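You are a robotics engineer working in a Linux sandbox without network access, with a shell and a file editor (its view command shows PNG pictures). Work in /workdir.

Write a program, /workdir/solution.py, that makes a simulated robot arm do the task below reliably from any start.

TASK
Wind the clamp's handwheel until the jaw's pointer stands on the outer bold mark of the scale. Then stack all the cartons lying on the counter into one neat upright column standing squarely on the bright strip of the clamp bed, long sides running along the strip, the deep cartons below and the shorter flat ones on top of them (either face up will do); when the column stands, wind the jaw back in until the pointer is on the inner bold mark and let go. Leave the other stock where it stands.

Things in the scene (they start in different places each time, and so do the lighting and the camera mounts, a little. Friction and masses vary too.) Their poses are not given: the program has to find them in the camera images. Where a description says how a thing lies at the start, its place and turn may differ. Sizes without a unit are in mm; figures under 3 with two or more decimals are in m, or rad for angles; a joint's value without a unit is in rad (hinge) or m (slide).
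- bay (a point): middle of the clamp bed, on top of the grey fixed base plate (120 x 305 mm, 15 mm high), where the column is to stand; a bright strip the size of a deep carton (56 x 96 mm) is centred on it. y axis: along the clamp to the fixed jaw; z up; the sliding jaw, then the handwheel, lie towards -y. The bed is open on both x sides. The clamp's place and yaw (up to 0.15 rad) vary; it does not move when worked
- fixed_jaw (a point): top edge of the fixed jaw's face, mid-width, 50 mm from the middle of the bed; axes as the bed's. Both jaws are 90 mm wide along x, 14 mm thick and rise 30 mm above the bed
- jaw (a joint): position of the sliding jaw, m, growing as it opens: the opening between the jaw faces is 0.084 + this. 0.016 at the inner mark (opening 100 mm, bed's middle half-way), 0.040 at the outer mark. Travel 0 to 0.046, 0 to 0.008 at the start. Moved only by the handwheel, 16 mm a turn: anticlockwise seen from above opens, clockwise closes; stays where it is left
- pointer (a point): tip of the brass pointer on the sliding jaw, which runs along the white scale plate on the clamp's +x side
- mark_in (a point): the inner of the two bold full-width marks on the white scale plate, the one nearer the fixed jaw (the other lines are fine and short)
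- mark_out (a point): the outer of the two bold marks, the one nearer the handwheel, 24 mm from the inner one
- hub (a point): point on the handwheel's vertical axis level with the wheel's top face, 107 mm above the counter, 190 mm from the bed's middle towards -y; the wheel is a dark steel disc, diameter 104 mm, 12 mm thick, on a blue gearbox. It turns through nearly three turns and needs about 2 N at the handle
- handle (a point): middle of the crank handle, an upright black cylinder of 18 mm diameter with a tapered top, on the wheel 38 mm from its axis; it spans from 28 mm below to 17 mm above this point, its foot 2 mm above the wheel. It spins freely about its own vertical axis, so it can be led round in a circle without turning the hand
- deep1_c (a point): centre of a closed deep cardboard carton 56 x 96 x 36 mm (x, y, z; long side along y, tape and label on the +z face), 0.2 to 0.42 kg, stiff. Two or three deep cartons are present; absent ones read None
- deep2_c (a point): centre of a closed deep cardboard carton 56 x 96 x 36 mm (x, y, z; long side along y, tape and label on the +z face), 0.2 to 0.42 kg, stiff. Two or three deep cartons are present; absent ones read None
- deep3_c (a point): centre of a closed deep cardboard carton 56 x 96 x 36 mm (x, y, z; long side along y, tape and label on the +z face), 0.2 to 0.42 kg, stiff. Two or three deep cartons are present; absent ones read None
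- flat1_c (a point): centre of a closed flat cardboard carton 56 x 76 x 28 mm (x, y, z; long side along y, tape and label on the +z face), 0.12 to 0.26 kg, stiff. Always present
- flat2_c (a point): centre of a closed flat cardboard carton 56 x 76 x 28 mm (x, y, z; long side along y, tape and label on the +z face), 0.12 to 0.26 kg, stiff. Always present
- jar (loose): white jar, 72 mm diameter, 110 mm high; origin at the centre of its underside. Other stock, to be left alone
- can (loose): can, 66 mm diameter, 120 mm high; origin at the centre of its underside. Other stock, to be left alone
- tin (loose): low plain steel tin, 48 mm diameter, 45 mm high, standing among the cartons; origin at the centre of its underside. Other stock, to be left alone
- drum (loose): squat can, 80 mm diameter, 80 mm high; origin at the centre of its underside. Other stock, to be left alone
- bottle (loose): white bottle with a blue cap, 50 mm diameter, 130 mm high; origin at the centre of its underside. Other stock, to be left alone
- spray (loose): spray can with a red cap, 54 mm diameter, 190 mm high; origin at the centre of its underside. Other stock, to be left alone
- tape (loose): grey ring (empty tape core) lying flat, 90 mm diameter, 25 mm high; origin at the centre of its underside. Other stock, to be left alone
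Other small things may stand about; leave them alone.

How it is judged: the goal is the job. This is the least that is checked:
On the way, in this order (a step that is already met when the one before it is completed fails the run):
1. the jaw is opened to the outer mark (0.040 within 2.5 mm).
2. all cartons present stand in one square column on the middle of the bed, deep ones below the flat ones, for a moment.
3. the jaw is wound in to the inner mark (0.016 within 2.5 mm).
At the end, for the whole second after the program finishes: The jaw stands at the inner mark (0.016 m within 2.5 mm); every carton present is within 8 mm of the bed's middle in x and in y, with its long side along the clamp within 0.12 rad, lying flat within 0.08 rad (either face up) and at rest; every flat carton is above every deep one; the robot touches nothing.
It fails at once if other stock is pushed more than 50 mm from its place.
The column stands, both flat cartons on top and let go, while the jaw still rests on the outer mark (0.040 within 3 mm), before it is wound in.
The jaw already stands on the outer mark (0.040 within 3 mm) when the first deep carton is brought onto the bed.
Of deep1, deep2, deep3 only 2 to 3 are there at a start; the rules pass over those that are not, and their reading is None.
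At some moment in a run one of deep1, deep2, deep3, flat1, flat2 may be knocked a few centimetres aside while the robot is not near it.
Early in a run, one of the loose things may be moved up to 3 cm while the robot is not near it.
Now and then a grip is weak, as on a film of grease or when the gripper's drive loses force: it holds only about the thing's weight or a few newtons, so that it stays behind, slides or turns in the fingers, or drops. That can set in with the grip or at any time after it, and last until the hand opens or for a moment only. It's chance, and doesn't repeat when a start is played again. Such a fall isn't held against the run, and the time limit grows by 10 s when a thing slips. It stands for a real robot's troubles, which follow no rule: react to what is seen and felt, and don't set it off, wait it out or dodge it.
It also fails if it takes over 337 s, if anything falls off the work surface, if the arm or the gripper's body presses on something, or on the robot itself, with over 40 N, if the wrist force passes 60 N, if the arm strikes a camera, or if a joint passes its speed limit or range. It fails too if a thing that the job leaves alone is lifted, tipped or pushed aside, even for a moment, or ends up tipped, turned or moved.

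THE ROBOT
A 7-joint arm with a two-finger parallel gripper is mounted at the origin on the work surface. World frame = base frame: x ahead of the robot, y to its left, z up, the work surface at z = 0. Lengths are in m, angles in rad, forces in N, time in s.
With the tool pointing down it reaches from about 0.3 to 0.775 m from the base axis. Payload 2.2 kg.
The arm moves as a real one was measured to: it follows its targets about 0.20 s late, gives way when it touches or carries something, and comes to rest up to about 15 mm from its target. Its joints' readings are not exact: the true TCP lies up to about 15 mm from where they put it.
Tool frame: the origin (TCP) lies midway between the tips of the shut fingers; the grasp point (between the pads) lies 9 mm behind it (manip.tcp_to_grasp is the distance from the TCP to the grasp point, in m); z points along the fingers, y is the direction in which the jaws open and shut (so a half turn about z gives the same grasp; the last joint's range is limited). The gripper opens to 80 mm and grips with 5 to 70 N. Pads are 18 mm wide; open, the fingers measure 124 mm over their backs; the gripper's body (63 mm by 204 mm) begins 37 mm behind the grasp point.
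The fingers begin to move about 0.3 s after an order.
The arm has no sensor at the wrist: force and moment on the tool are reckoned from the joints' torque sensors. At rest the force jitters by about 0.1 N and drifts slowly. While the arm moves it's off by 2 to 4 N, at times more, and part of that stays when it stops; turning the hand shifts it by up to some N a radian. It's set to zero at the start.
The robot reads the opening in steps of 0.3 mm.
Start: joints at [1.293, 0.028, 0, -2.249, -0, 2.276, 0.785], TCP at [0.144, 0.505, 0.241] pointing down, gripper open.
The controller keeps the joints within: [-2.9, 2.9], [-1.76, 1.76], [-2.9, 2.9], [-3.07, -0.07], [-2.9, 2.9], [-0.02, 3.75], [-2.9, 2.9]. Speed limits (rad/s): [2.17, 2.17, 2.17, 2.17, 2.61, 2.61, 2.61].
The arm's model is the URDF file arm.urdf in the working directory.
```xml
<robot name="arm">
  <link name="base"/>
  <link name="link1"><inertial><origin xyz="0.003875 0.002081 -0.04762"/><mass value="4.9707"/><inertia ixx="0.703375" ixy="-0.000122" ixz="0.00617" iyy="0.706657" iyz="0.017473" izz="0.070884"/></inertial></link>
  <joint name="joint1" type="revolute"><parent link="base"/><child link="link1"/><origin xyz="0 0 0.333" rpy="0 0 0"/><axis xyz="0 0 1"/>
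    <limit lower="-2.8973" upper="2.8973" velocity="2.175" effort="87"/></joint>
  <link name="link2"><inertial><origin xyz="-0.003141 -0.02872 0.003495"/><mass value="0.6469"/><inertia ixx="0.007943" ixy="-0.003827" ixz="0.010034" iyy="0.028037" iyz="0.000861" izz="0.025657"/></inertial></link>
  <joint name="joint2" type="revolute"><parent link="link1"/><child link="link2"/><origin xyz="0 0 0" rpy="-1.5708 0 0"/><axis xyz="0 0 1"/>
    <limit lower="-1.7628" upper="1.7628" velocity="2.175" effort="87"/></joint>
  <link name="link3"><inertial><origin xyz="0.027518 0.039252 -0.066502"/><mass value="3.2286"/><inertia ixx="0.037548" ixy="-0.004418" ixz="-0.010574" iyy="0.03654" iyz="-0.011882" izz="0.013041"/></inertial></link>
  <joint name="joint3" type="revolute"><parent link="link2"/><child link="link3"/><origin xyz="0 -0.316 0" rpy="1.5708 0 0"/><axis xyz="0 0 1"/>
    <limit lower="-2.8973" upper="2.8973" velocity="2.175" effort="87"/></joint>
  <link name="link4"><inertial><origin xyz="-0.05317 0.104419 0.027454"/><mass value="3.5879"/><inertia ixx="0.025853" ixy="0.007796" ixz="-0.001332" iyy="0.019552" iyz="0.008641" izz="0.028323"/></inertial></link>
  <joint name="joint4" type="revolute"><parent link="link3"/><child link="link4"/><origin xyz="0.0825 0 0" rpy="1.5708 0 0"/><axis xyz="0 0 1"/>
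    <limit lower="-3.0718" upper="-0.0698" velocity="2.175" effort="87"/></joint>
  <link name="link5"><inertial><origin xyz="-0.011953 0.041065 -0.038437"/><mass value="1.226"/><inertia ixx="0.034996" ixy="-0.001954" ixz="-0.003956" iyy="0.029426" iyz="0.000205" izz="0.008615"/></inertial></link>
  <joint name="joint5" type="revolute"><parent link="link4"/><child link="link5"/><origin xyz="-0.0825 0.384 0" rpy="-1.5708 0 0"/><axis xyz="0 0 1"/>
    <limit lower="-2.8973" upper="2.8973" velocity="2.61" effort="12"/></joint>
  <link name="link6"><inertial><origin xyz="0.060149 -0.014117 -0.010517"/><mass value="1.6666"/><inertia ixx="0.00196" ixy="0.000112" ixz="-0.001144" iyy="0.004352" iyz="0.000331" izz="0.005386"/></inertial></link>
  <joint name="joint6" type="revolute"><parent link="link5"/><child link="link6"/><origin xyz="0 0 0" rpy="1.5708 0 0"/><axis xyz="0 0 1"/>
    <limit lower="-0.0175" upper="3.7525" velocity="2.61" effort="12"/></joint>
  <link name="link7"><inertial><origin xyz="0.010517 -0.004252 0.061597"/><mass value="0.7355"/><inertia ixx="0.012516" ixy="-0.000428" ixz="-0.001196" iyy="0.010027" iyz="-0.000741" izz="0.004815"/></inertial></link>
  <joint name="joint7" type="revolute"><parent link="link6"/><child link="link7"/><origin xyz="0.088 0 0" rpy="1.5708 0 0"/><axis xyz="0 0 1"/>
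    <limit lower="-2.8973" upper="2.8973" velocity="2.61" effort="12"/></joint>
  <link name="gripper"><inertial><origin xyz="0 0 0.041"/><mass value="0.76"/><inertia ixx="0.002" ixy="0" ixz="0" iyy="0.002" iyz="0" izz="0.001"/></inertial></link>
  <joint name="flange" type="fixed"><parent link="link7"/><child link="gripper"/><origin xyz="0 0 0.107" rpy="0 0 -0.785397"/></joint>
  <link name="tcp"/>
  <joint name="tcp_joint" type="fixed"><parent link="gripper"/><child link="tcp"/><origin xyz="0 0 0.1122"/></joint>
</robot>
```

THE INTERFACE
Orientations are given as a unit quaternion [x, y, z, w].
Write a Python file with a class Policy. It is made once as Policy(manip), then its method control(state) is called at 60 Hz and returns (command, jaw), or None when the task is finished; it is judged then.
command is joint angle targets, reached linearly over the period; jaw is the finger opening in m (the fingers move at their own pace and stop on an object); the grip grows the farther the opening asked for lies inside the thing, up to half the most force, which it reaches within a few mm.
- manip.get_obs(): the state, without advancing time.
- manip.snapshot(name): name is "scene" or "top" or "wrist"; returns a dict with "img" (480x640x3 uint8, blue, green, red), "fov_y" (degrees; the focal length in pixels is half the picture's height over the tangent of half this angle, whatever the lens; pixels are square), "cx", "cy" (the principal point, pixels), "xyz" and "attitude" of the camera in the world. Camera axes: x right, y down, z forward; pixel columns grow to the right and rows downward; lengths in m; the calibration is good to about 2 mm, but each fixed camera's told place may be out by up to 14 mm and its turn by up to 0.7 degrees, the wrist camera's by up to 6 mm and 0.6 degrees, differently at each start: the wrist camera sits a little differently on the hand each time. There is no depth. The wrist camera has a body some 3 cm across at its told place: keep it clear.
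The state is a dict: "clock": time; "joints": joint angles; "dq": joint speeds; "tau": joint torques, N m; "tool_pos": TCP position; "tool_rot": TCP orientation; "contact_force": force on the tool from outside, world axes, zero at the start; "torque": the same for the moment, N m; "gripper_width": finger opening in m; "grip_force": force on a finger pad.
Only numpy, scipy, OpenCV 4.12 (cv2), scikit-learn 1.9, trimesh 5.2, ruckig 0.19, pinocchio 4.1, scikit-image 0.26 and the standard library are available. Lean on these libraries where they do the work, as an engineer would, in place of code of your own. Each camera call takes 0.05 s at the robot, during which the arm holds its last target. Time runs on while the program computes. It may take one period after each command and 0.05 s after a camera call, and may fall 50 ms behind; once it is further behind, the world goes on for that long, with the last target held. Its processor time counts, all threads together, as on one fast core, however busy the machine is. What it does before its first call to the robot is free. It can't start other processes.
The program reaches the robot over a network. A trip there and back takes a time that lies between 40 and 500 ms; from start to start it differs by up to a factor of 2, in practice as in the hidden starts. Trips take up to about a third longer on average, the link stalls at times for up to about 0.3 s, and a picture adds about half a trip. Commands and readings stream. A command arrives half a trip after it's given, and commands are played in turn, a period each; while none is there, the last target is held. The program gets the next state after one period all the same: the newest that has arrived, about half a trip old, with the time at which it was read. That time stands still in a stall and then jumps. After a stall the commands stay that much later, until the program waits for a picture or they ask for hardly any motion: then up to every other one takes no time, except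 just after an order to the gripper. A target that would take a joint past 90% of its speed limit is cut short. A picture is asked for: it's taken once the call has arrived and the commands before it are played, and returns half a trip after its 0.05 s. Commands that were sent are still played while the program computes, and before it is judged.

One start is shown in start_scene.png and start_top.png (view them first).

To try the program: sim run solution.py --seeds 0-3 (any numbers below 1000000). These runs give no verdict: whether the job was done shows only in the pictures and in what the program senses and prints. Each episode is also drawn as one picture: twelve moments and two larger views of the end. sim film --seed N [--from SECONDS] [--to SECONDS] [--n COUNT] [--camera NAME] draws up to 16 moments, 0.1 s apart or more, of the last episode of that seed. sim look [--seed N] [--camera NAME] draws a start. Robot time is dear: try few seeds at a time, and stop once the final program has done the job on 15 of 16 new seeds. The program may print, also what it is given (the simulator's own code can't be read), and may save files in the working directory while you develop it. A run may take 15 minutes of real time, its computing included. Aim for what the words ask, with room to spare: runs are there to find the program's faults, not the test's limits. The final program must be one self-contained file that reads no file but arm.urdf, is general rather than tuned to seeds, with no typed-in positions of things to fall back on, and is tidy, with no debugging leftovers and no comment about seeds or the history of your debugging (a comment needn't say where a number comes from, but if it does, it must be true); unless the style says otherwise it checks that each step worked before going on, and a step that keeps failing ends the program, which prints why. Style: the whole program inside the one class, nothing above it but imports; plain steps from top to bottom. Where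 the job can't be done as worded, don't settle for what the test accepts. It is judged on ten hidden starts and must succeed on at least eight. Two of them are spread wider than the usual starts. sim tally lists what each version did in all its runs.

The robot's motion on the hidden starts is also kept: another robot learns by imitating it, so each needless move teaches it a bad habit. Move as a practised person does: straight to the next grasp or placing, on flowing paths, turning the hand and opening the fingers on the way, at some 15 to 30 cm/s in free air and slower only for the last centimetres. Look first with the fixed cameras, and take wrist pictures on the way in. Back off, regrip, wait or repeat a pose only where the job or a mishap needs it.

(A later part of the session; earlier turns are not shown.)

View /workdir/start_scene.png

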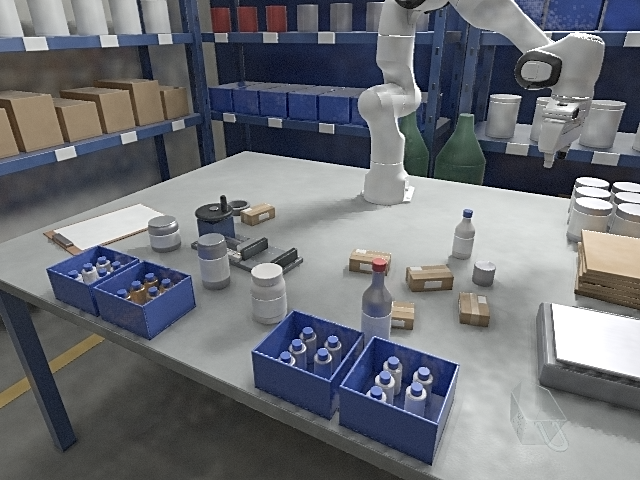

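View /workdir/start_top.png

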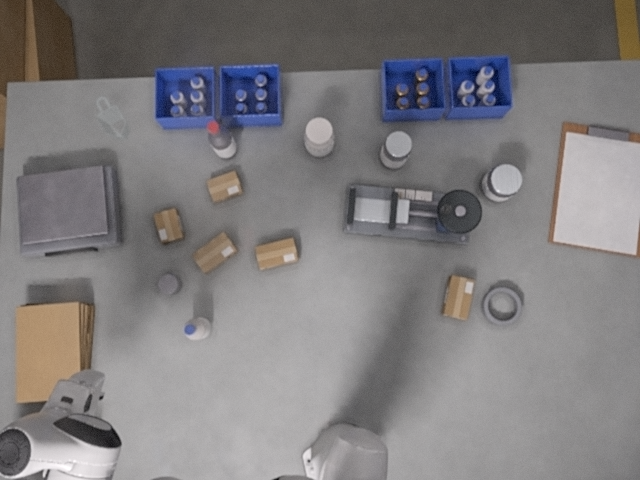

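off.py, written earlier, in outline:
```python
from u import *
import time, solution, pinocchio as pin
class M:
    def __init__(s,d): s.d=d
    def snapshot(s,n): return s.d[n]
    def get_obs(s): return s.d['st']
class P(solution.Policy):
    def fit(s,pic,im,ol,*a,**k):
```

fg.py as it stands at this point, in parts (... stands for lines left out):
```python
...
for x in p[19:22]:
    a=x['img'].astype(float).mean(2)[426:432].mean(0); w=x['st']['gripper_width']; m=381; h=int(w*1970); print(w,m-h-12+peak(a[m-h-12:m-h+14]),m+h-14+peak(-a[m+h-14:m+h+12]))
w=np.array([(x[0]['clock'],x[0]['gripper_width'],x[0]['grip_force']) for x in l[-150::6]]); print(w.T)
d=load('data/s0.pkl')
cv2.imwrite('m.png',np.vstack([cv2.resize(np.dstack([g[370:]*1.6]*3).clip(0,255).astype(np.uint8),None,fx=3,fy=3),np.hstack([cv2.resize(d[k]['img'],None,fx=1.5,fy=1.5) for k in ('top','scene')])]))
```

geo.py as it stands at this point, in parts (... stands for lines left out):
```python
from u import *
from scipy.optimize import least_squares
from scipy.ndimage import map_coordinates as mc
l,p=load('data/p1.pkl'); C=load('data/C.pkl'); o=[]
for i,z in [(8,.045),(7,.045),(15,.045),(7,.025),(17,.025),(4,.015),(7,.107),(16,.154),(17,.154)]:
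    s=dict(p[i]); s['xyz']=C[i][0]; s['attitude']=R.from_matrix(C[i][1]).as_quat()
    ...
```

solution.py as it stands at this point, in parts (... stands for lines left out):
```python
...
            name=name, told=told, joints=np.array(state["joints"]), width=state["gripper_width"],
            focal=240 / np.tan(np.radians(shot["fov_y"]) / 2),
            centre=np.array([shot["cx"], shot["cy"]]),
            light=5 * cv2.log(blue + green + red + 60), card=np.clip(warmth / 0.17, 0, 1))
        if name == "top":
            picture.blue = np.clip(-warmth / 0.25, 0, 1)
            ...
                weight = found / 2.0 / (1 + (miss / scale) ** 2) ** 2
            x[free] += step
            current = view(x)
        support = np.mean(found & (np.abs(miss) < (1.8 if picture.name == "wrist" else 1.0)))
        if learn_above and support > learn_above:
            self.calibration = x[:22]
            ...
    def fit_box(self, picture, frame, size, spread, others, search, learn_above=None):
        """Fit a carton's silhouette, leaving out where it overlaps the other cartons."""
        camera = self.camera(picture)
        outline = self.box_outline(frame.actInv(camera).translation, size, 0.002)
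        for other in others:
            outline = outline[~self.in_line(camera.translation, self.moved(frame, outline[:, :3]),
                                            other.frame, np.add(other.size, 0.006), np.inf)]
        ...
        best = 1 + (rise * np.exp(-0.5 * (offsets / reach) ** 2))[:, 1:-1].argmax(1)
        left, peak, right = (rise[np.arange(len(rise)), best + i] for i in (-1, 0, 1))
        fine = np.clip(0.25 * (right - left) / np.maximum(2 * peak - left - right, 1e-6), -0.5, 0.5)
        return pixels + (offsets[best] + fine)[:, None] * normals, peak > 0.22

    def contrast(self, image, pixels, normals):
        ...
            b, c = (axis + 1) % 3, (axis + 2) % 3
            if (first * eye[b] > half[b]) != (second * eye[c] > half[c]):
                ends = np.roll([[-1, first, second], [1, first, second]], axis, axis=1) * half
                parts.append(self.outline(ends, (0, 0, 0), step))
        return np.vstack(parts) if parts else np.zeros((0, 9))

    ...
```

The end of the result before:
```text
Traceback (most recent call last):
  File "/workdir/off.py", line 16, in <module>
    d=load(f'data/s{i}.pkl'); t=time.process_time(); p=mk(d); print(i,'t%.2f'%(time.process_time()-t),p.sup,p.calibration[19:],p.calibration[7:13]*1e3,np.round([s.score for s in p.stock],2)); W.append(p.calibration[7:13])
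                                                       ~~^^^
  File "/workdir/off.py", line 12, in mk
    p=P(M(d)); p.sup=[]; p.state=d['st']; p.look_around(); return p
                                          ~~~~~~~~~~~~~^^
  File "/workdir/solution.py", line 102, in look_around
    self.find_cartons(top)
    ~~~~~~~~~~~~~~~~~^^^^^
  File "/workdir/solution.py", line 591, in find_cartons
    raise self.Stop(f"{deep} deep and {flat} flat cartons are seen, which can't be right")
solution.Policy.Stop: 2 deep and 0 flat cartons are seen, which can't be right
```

```bash
cd /workdir; cat >> off.py <<'E'
def draw(p,pic,im,ol,fr,z=6,half=35,base=None):
    u=p.project(pic,p.camera(pic).actInv(fr),ol[:,:3]); c=u.mean(0).astype(int)-half
    a=np.dstack([im*255]*3).astype(np.uint8) if base is None else base
    a=cv2.resize(a[c[1]:c[1]+2*half,c[0]:c[0]+2*half],(2*half*z,)*2,interpolation=0)
    for v in u: cv2.circle(a,tuple(((v-c+.5)*z).astype(int)),1,(0,0,255),-1)
    return a
E
cat > t.py <<'E'
from off import *
o=[]
for i in (0,4):
  d=load(f'data/s{i}.pkl'); p=P(M(d)); p.sup=[]; p.state=d['st']
  try: p.look_around()
  except Exception as e: print(e,p.sup)
  top=p.picture('top')
  for b in p.cardboard_blobs(top,[])[:4]:
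    s=max((p.DEEP,p.FLAT),key=lambda s:p.fit_blob(top,b,s,[],False)[1]); p.fit_blob(top,b,s,[],False); o.append(np.vstack([draw(p,*p.last),draw(p,*p.last,base=d['top']['img'])]))
cv2.imwrite('m.png',np.vstack([np.hstack(o[:4]),np.hstack(o[4:])]))
E
python t.py
```

View /workdir/m.png

```text
2 deep and 0 flat cartons are seen, which can't be right [0.96, 0.92, 0.64, 0.39, 0.61, 0.69, 0.58, 0.65, 0.57, 0.38, 0.64]
```

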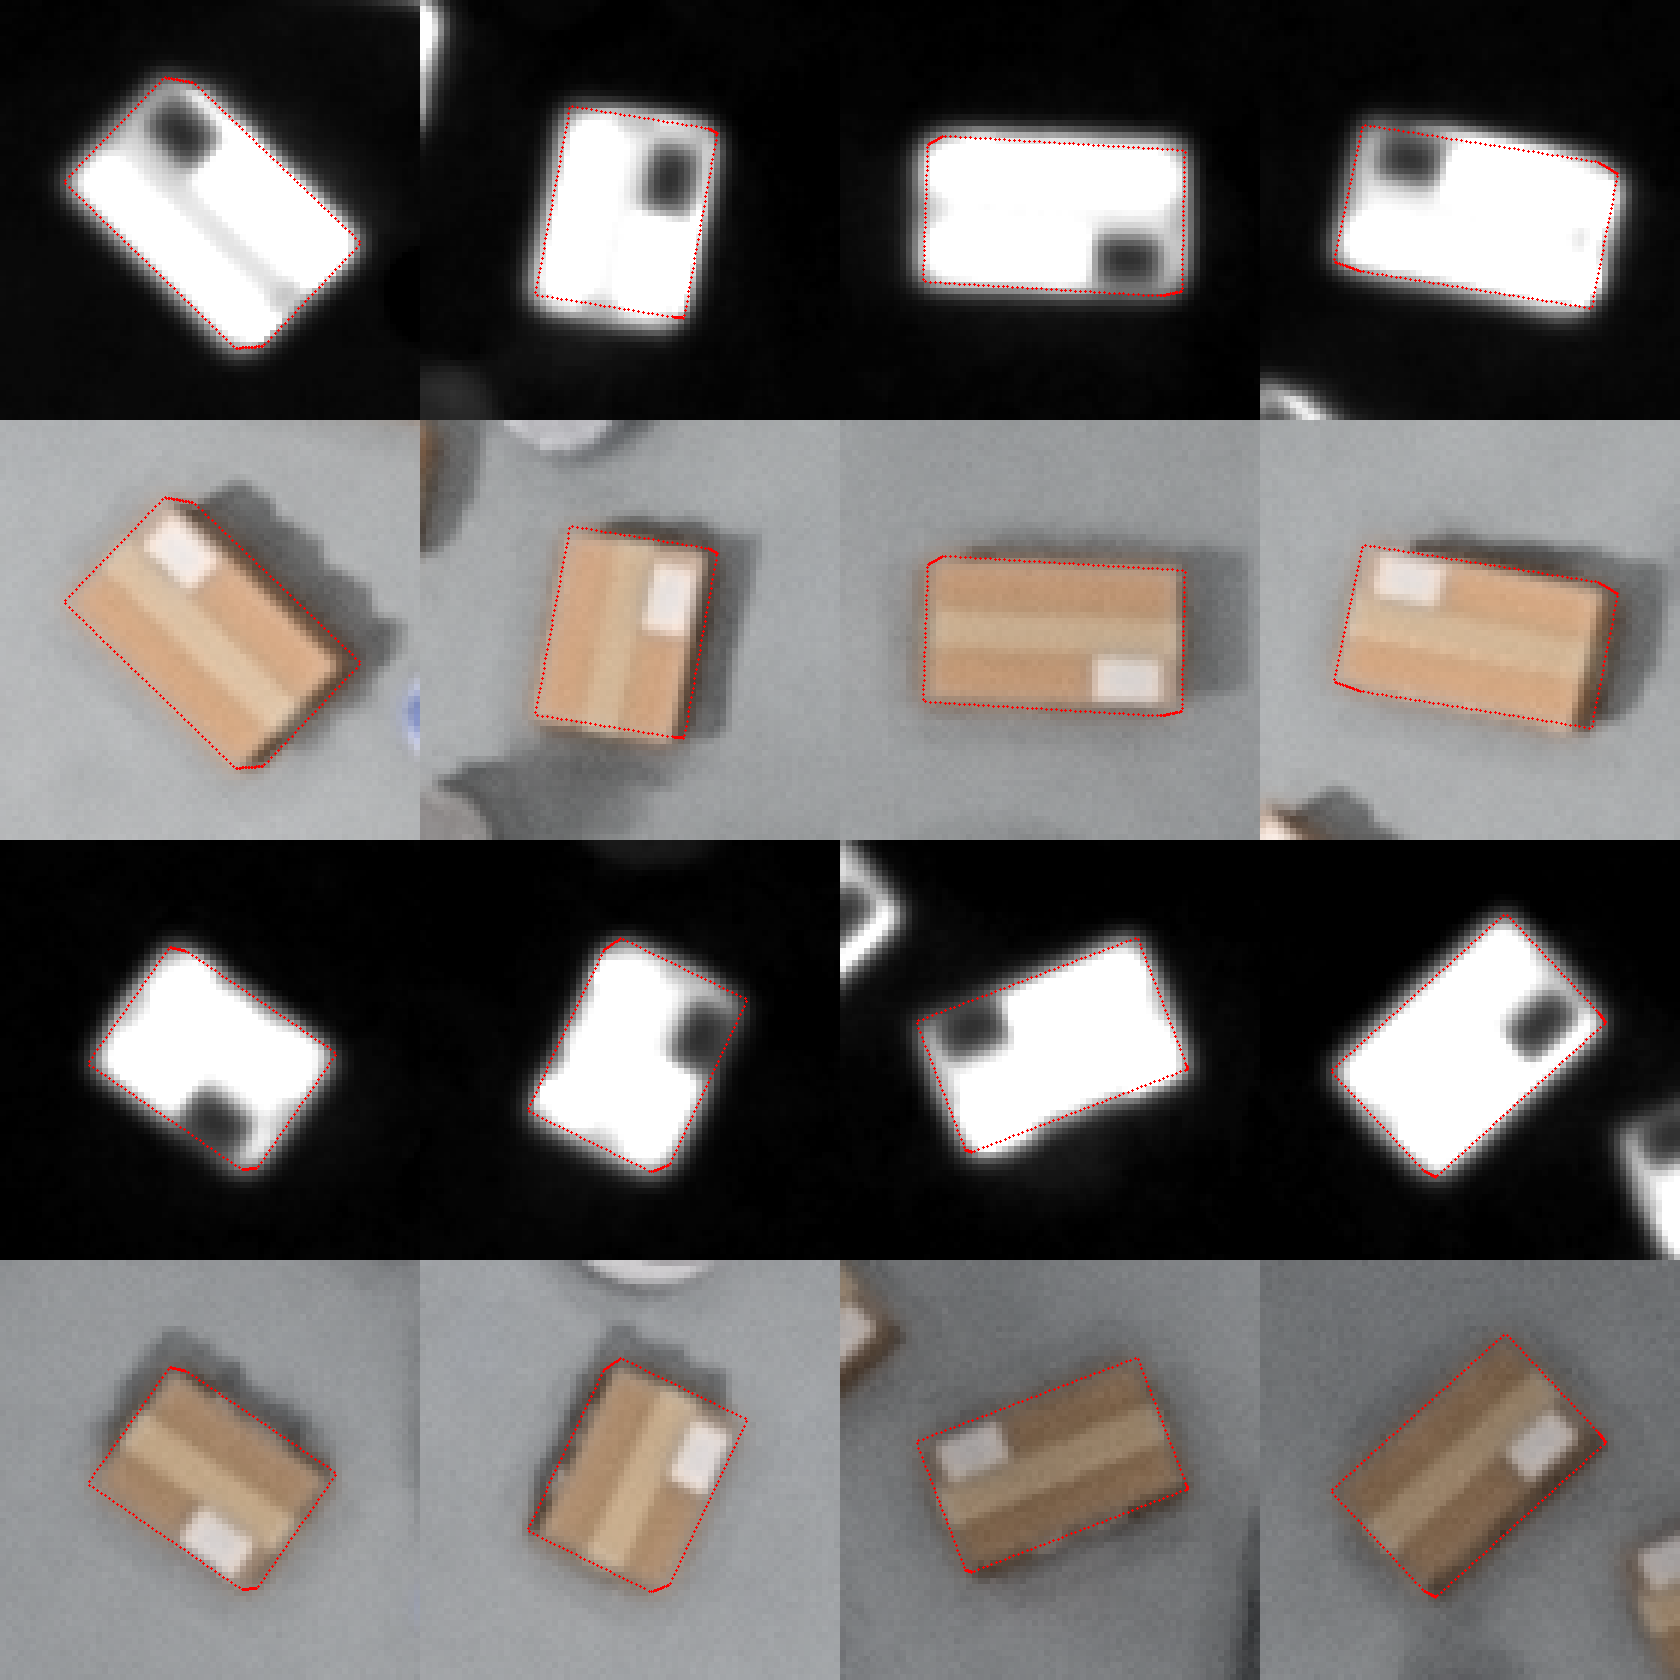

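```bash
cd /workdir; cat > ed.py <<'E'
def rep(*pairs,f='solution.py'):
    s=open(f).read()
    for a,b in zip(pairs[::2],pairs[1::2]):
        assert s.count(a)==1,(s.count(a),a); s=s.replace(a,b)
    open(f,'w').write(s)
E
python - <<'E'
from ed import rep
rep("np.clip(warmth / 0.17, 0, 1))","np.clip(warmth / 0.17, 0, 1.4))",
"        outline = self.box_outline(frame.actInv(camera).translation, size, 0.002)\n",
"        eye = frame.actInv(camera).translation\n        bleed = 1.0 * np.linalg.norm(eye) / picture.focal  # colour bleeds half a pixel a side\n        outline = self.box_outline(eye, np.add(size, bleed), 0.002)\n",
"(1.8 if picture.name == \"wrist\" else 1.0)","(2.0 if picture.name == \"wrist\" else 1.4)",
"peak > 0.22","peak > 0.17",
"                parts.append(self.outline(ends, (0, 0, 0), step))","                sight = ends.mean(0) - eye\n                foreshortening = np.hypot(sight[b], sight[c]) / np.linalg.norm(sight)\n                parts.append(self.outline(ends, (0, 0, 0), step / max(foreshortening, 0.1)))")
E
OMP_NUM_THREADS=1 python off.py
cat > t.py <<'E'
from off import *
d=load('data/s0.pkl'); p=mk(d); l,ps=load('data/p1.pkl'); o=[]
for i in [5,4,6,7,8,9,10,11,12,13,14,15,16,17,18,19,0,1,2]:
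    p.manip.d={'wrist':ps[i],'st':ps[i]['st']}; pic=p.picture('wrist'); t=time.process_time()
    if 4<=i<=17:
        v0=p.camera(pic).actInv(p.clamp_frame()); ok=p.see_clamp(pic,.03 if i==5 else .008); L=p.last; r=p.read_pointer(pic); p.handle_angle=None; t=time.process_time()-t; p.see_handle(pic)
        print(i,p.sup[-1],r,round(p.jaw*1e3,2),round(p.handle_angle,2),v0.actInv(p.camera(pic).actInv(L[3])).translation*1e3,'t%.2f'%t)
    else:
        c=min(p.loose,key=lambda c:np.linalg.norm(c.frame.translation[:2]-ps[i]['p'][:2])); b=c.frame.translation.copy(); 
        fr=p.fit_box(pic,c.frame,c.size,p.FREE,[],.02)[0]
        ok=p.see_carton(pic,c); L=p.last; print(i,ok,p.sup[-1],(c.frame.translation-b)*1e3,p.pose_of(fr,0))
    pic,im,ol,fr=L; v=p.camera(pic).actInv(fr); ol=ol[p.in_view(pic,p.moved(v,ol[:,:3]))]; u,n=p.edge_pixels(pic,v,ol); e,f=p.find_edges(im,u,n,3); a=ps[i]['img'].copy()
    for x,y,k in zip(u,e,f): cv2.line(a,tuple(np.round(x).astype(int)),tuple(np.round(x+(y-x)*8*k).astype(int)),(0,255,0) if k else (0,0,255))
    o.append(a)
print(p.calibration*1e3)
o=o[:5]+o[6:7]+o[10:11]+o[15:16]+o[18:]
cv2.imwrite('m0.png',np.vstack([np.hstack(o[3*r:3*r+3]) for r in range(3)]))
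E
OMP_NUM_THREADS=1 python t.py
```

View /workdir/m.png

View /workdir/m0.png

```text
0 t0.87 [0.99, 0.99, 0.78, 0.71, 0.81, 1.0, 0.78, 0.98, 0.78, 0.62, 0.99, 1.0] [ 0.6557 -0.0266 -0.152 ] [-2.7878 -3.7876  2.6993  1.5379  0.1465  3.5787] [0.83 1.   0.76 0.96 0.96 0.88 0.89]
     0.076 [ 0.611  0.232  0.016 -0.016 -0.033  0.312] sh 0.000 room 0.0146 0.08 place 1.42 t0.01
1 t0.71 [0.91, 0.93, 0.72, 0.62, 0.97, 0.99, 0.77, 0.92, 0.79, 0.6, 0.99, 1.0] [0.4239 0.0836 0.1362] [ 3.0743 -2.9078  2.2401  1.3247  1.9872  2.4497] [0.83 1.   0.88 0.97 0.95 0.84 0.93]
     0.096 [0.494 0.339 0.018 0.047 0.002 0.181] sh 0.000 room 0.0148 0.08 place 1.71 t0.02
     0.076 [ 0.543  0.159  0.015 -0.025  0.002  1.518] sh 0.008 room 0.0135 0.08 place 1.71 t0.03
2 t0.76 [0.93, 1.0, 0.79, 0.55, 0.98, 0.62, 0.93, 0.91, 0.69, 0.9, 0.74, 0.99] [ 0.6368 -0.1226 -0.1292] [-1.4099 -4.3798  0.0995  1.483  -2.6193 -6.1213] [0.76 1.   0.86 0.93 0.95 0.9  0.96]
     0.096 [ 0.379  0.282  0.017  0.003 -0.515  2.152] sh 0.032 room 0.0044 0.08 place 1.44 t1.50
     0.076 [ 0.446 -0.263  0.009 -0.014 -0.516  0.195] sh 0.024 room 0.0013 0.08 place 1.44 t1.05
     0.076 [ 0.501  0.211  0.016  0.071  0.688 -1.466] sh 0.016 room 0.0025 0.08 place 1.44 t1.15
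     0.096 [ 0.476  0.327  0.017 -0.005 -0.548  0.897] sh 0.032 room 0.0033 0.08 place 1.44 t1.12
     0.096 [ 0.668  0.247  0.013  0.093 -0.7   -1.175] sh 0.008 room -0.0018 0.08 place -1.70 t0.47
3 t0.86 [0.98, 0.99, 0.78, 0.91, 0.69, 0.68, 0.98, 0.7, 0.91, 1.0] [ 0.5687 -0.1372  0.0266] [-0.9489 -0.6511  4.249   0.6977 -1.2417 -1.5126] [0.71 1.   0.74 0.92 0.92 0.87 0.9 ]
     0.096 [ 0.536  0.261  0.019  0.046 -0.067  0.366] sh 0.000 room 0.0177 0.08 place 1.60 t0.02
     0.076 [ 0.545  0.384  0.017 -0.129  0.153  2.53 ] sh 0.000 room 0.0142 0.08 place 1.60 t0.06
4 t0.86 [0.96, 0.59, 0.92, 0.6, 0.9, 0.9, 0.63, 0.98, 0.77, 1.0] [ 0.455   0.0743 -0.1291] [-0.9123  1.8237 -2.0909 -0.7072  0.2644  1.7983] [0.85 1.   0.69 0.85 0.96 0.83 0.8 ]
     0.096 [ 0.534  0.227  0.021 -0.126 -0.039  1.969] sh 0.008 room 0.0177 0.08 place 1.44 t0.05
     0.096 [ 0.584  0.34   0.019 -0.121  0.156  2.315] sh 0.000 room 0.0137 0.08 place 1.44 t0.06
5 t0.89 [0.96, 0.67, 1.0, 0.95, 0.72, 0.95, 0.76, 1.0, 0.74, 0.64, 0.97, 1.0] [ 0.4544  0.1094 -0.0751] [-2.1246  3.9923  0.2616 -1.0502 -2.4518 -6.3435] [0.84 1.   0.81 0.93 0.93 0.9  0.72]
     0.076 [ 0.367  0.23   0.009 -0.007 -0.001  0.711] sh 0.000 room 0.0099 0.069 place 1.50 t0.14
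     0.076 [ 0.552 -0.256  0.014 -0.001 -0.51  -0.197] sh 0.016 room 0.0127 0.08 place 1.50 t0.39
6 t0.92 [0.99, 0.65, 0.93, 0.89, 0.64, 0.99, 0.76, 0.68, 0.99, 0.95, 0.78, 1.0] [ 0.547  -0.0613 -0.0268] [-2.4302 -1.6449  6.1692  1.3638 -0.3617  2.5404] [0.78 1.   0.73 0.95 0.95 0.95 0.87]
     0.096 [ 0.357 -0.333  0.019 -0.091  0.033  0.513] sh 0.000 room 0.0118 0.08 place 1.54 t0.04
     0.096 [ 0.422  0.211  0.011 -0.085 -0.002  2.756] sh 0.001 room 0.0121 0.08 place 1.54 t0.02
     0.076 [ 0.53   0.102  0.017 -0.048  0.059  2.848] sh 0.000 room 0.0129 0.08 place 1.54 t0.04
     0.096 [ 0.577  0.285  0.014 -0.046 -0.08   1.371] sh 0.009 room 0.0093 0.069 place 1.54 t0.26
7 t0.56 [0.99, 0.93, 0.74, 0.62, 0.92, 0.8, 0.61, 0.57, 0.81, 0.97, 0.78, 1.0] [ 0.5207 -0.0389 -0.081 ] [ 0.8463 -0.8051  3.191   0.6529  0.1181 -0.0697] [0.57 1.   0.76 0.92 0.97 0.96 0.94]
     0.096 [ 0.447  0.132  0.018  0.002 -0.051  0.538] sh 0.000 room 0.0177 0.08 place 1.49 t0.01
     0.076 [ 0.483  0.268  0.016 -0.001 -0.074  0.718] sh 0.000 room 0.0158 0.08 place 1.49 t0.01
     0.096 [ 0.635  0.226  0.01  -0.006 -0.028  0.826] sh 0.008 room 0.0121 0.08 place 1.49 t0.04
8 t0.74 [0.87, 0.95, 0.78, 0.99, 0.75, 0.62, 0.99, 0.63, 0.96, 0.99, 0.8, 1.0] [ 0.618  -0.0494  0.0804] [ 1.3825 -2.061   3.1917  1.2306 -1.7315 -6.5371] [0.82 1.   0.76 0.93 0.97 0.9  0.94]
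     0.096 [ 0.391 -0.426  0.009  0.02   0.341  2.42 ] sh 0.000 room 0.0090 0.08 place 1.65 t0.40
     0.096 [ 0.447  0.142  0.011 -0.036  0.17   2.282] sh 0.016 room 0.0108 0.08 place 1.65 t0.48
     0.076 [ 0.472  0.462  0.008 -0.005  0.17   2.343] sh 0.008 room 0.0072 0.08 place 1.65 t0.68
     0.076 [0.548 0.324 0.009 0.017 0.169 0.252] sh 0.016 room 0.0091 0.08 place 1.65 t0.38
     0.096 [ 0.668  0.111  0.017 -0.038 -0.684  0.922] sh 0.032 room -0.0082 0.08 place -1.49 t0.53
9 t0.92 [0.99, 0.68, 0.97, 0.71, 1.0, 0.84, 0.6, 0.99, 0.77, 0.99, 0.78, 1.0] [0.5376 0.0294 0.0753] [-2.8664 -1.0179  3.6835  0.8251 -2.0227 -1.782 ] [0.77 1.   0.87 0.94 0.94 0.86 0.93]
     0.076 [ 0.481  0.232  0.015 -0.051 -0.002  1.812] sh 0.000 room 0.0125 0.08 place 1.65 t0.04
     0.096 [ 0.689  0.177  0.016 -0.005 -0.351 -0.046] sh 0.016 room 0.0149 0.08 place 1.65 t0.35
10 t0.91 [0.98, 0.99, 0.79, 0.99, 0.79, 0.6, 0.92, 0.99, 0.8, 0.69, 0.99, 1.0] [ 0.6241 -0.0325 -0.1111] [ 2.7719 -3.0551 -1.6791  0.892   1.9913  2.6876] [0.76 1.   0.78 0.84 0.87 0.72 0.59]
     0.096 [ 0.343 -0.306  0.022 -0.082 -0.275  0.755] sh 0.032 room 0.0012 0.08 place 1.46 t0.49
     0.096 [ 0.413  0.316  0.021 -0.004 -0.128  1.476] sh 0.000 room 0.0175 0.08 place 1.46 t0.02
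     0.096 [ 0.542  0.32   0.021  0.018 -0.132  0.724] sh 0.000 room 0.0177 0.08 place 1.46 t0.02
     0.076 [ 0.68   0.195  0.007  0.001 -0.361  0.033] sh 0.016 room 0.0052 0.08 place 1.46 t0.54
11 t0.73 [0.92, 0.68, 1.0, 0.99, 0.78, 0.71, 1.0, 0.99, 0.78, 0.86, 0.63, 1.0] [ 0.4399  0.0588 -0.1352] [-2.2053 -4.2287 -0.9785  1.2499 -2.8564 -6.3488] [0.79 1.   0.69 0.75 0.89 0.63 0.91]
     0.076 [ 0.319  0.298  0.015 -0.028 -0.005  2.744] sh 0.008 room 0.0158 0.08 place 1.44 t0.05
     0.096 [ 0.322  0.425  0.02   0.148 -0.003  0.198] sh 0.008 room 0.0176 0.08 place 1.44 t0.04
     0.076 [ 0.468  0.318  0.01  -0.059 -0.512  3.059] sh 0.016 room -0.0023 0.08 place 1.44 t0.24
     0.096 [ 0.456 -0.293  0.011  0.067 -0.169  3.042] sh 0.000 room 0.0113 0.08 place 1.44 t0.09
     0.096 [ 0.671  0.136  0.018 -0.072  0.001  1.787] sh 0.008 room 0.0176 0.08 place 1.44 t0.04
12 t0.72 [0.9, 1.0, 0.77, 0.9, 0.65, 0.91, 0.66, 0.7, 1.0, 0.63, 0.99, 1.0] [ 0.5245  0.082  -0.106 ] [-0.2004  0.3942  6.1885  0.7326 -1.1098 -1.6573] [0.76 1.   0.75 0.89 0.91 0.87 0.94]
     0.096 [ 0.518  0.32   0.019 -0.105 -0.002  2.275] sh 0.000 room 0.0088 0.08 place 1.46 t0.10
     0.076 [ 0.657  0.286  0.014  0.    -0.179  0.164] sh 0.008 room 0.0141 0.08 place 1.46 t0.08
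13 t0.71 [0.97, 0.93, 0.76, 0.59, 0.8, 0.92, 0.74, 0.66, 0.98, 0.93, 0.73, 1.0] [ 0.6891  0.1066 -0.0784] [-3.2894 -1.4225  4.398   1.1957 -2.6533 -3.6107] [0.79 1.   0.74 0.81 0.97 0.92 0.98]
     0.096 [ 0.394  0.286  0.019 -0.012 -0.089  1.553] sh 0.000 room 0.0177 0.08 place 1.49 t0.02
     0.096 [ 0.545  0.259  0.02   0.052 -0.084  0.273] sh 0.000 room 0.0177 0.08 place 1.49 t0.02
14 t0.70 [0.88, 0.87, 0.74, 0.99, 0.8, 0.99, 0.8, 0.69, 0.99, 0.6, 0.95, 0.99] [0.6275 0.0325 0.1156] [-2.0113 -3.1987  2.3263  1.347  -0.7645  0.2855] [0.82 1.   0.7  0.95 0.98 0.96 0.94]
     0.096 [ 0.373  0.266  0.02   0.066 -0.414  0.689] sh 0.008 room 0.0143 0.08 place 1.69 t0.24
     0.096 [ 0.427  0.459  0.015  0.001 -0.341  1.81 ] sh 0.008 room 0.0143 0.08 place 1.69 t0.20
     0.096 [ 0.501 -0.295  0.017  0.071 -0.333  2.831] sh 0.008 room 0.0141 0.08 place 1.69 t0.31
     0.076 [ 0.515  0.189  0.015 -0.    -0.247  0.678] sh 0.016 room 0.0134 0.08 place 1.69 t0.28
     0.076 [ 0.59   0.385  0.008 -0.017 -0.001  1.898] sh 0.016 room 0.0074 0.08 place 1.69 t0.36
[-0.8741 -1.53    2.2633  0.8517 -0.887  -1.3762] [1.9698 2.2334 2.5403 0.737  1.5246 3.5534]
5 0.93 True 3.23 1.44 [-0.5675 -9.1147  5.1703] t0.13
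4 0.91 True 3.72 1.4 [-0.4313 -2.3649 -1.2864] t0.04
6 0.92 True 3.37 1.4 [ 0.2769 -1.5038 -0.3298] t0.03
7 0.94 True 3.16 1.34 [ 0.4655 -0.9825 -0.1161] t0.03
8 0.73 True 4.63 4.32 [ 2.3484 -0.386   1.8841] t0.03
9 0.72 True 5.88 5.18 [0.4687 0.835  1.6087] t0.04
10 0.68 False 5.88 4.54 [ 0.4714  1.1591 -0.4607] t0.04
11 0.82 True 5.92 5.18 [ 0.0888 -0.1064  1.0765] t0.02
12 0.95 True 4.62 1.68 [ 0.1958 -1.2928  0.1496] t0.02
13 0.84 True 3.5 1.14 [-0.131  -0.3538  0.4757] t0.03
14 0.79 True 2.54 1.36 [-0.6291 -0.203   0.0847] t0.03
15 0.8 True 3.26 2.1 [-0.2322 -0.1989  0.3047] t0.02
16 0.82 True 2.36 1.4 [-0.4963  0.6813 -0.2574] t0.02
17 0.87 True 2.92 1.38 [ 0.0324  0.7321 -0.0618] t0.02
18 True 1.0 [0.5231 0.8891 0.4245] [ 0.4378 -0.272   0.0187 -0.0108  0.0197  1.5134]
19 True 0.99 [ 0.3435 -0.4207 -2.0149] [ 0.4381 -0.2728  0.0164 -0.0163  0.0048  1.5155]
0 True 0.96 [-3.2317 -3.2066  1.0689] [0.3784 0.4641 0.0189 0.0006 0.0622 0.802 ]
1 True 0.97 [-1.8495  1.0292  1.424 ] [ 0.4983  0.4009  0.0197 -0.0584  0.0403  1.3617]
2 True 0.93 [-0.5705  0.5285 -0.6227] [ 0.4973  0.4008  0.0176 -0.0394 -0.0102  1.3671]
[   2.4891   11.0735    0.7561    5.4525   13.4425  -11.7403    4.2836   -4.4988   -3.858     2.4215    4.026    10.5141    2.0418    1.5225    2.0129
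   -2.8711   -2.1262    1.528     2.2392  651.2581  -30.1627 -154.4615]
```

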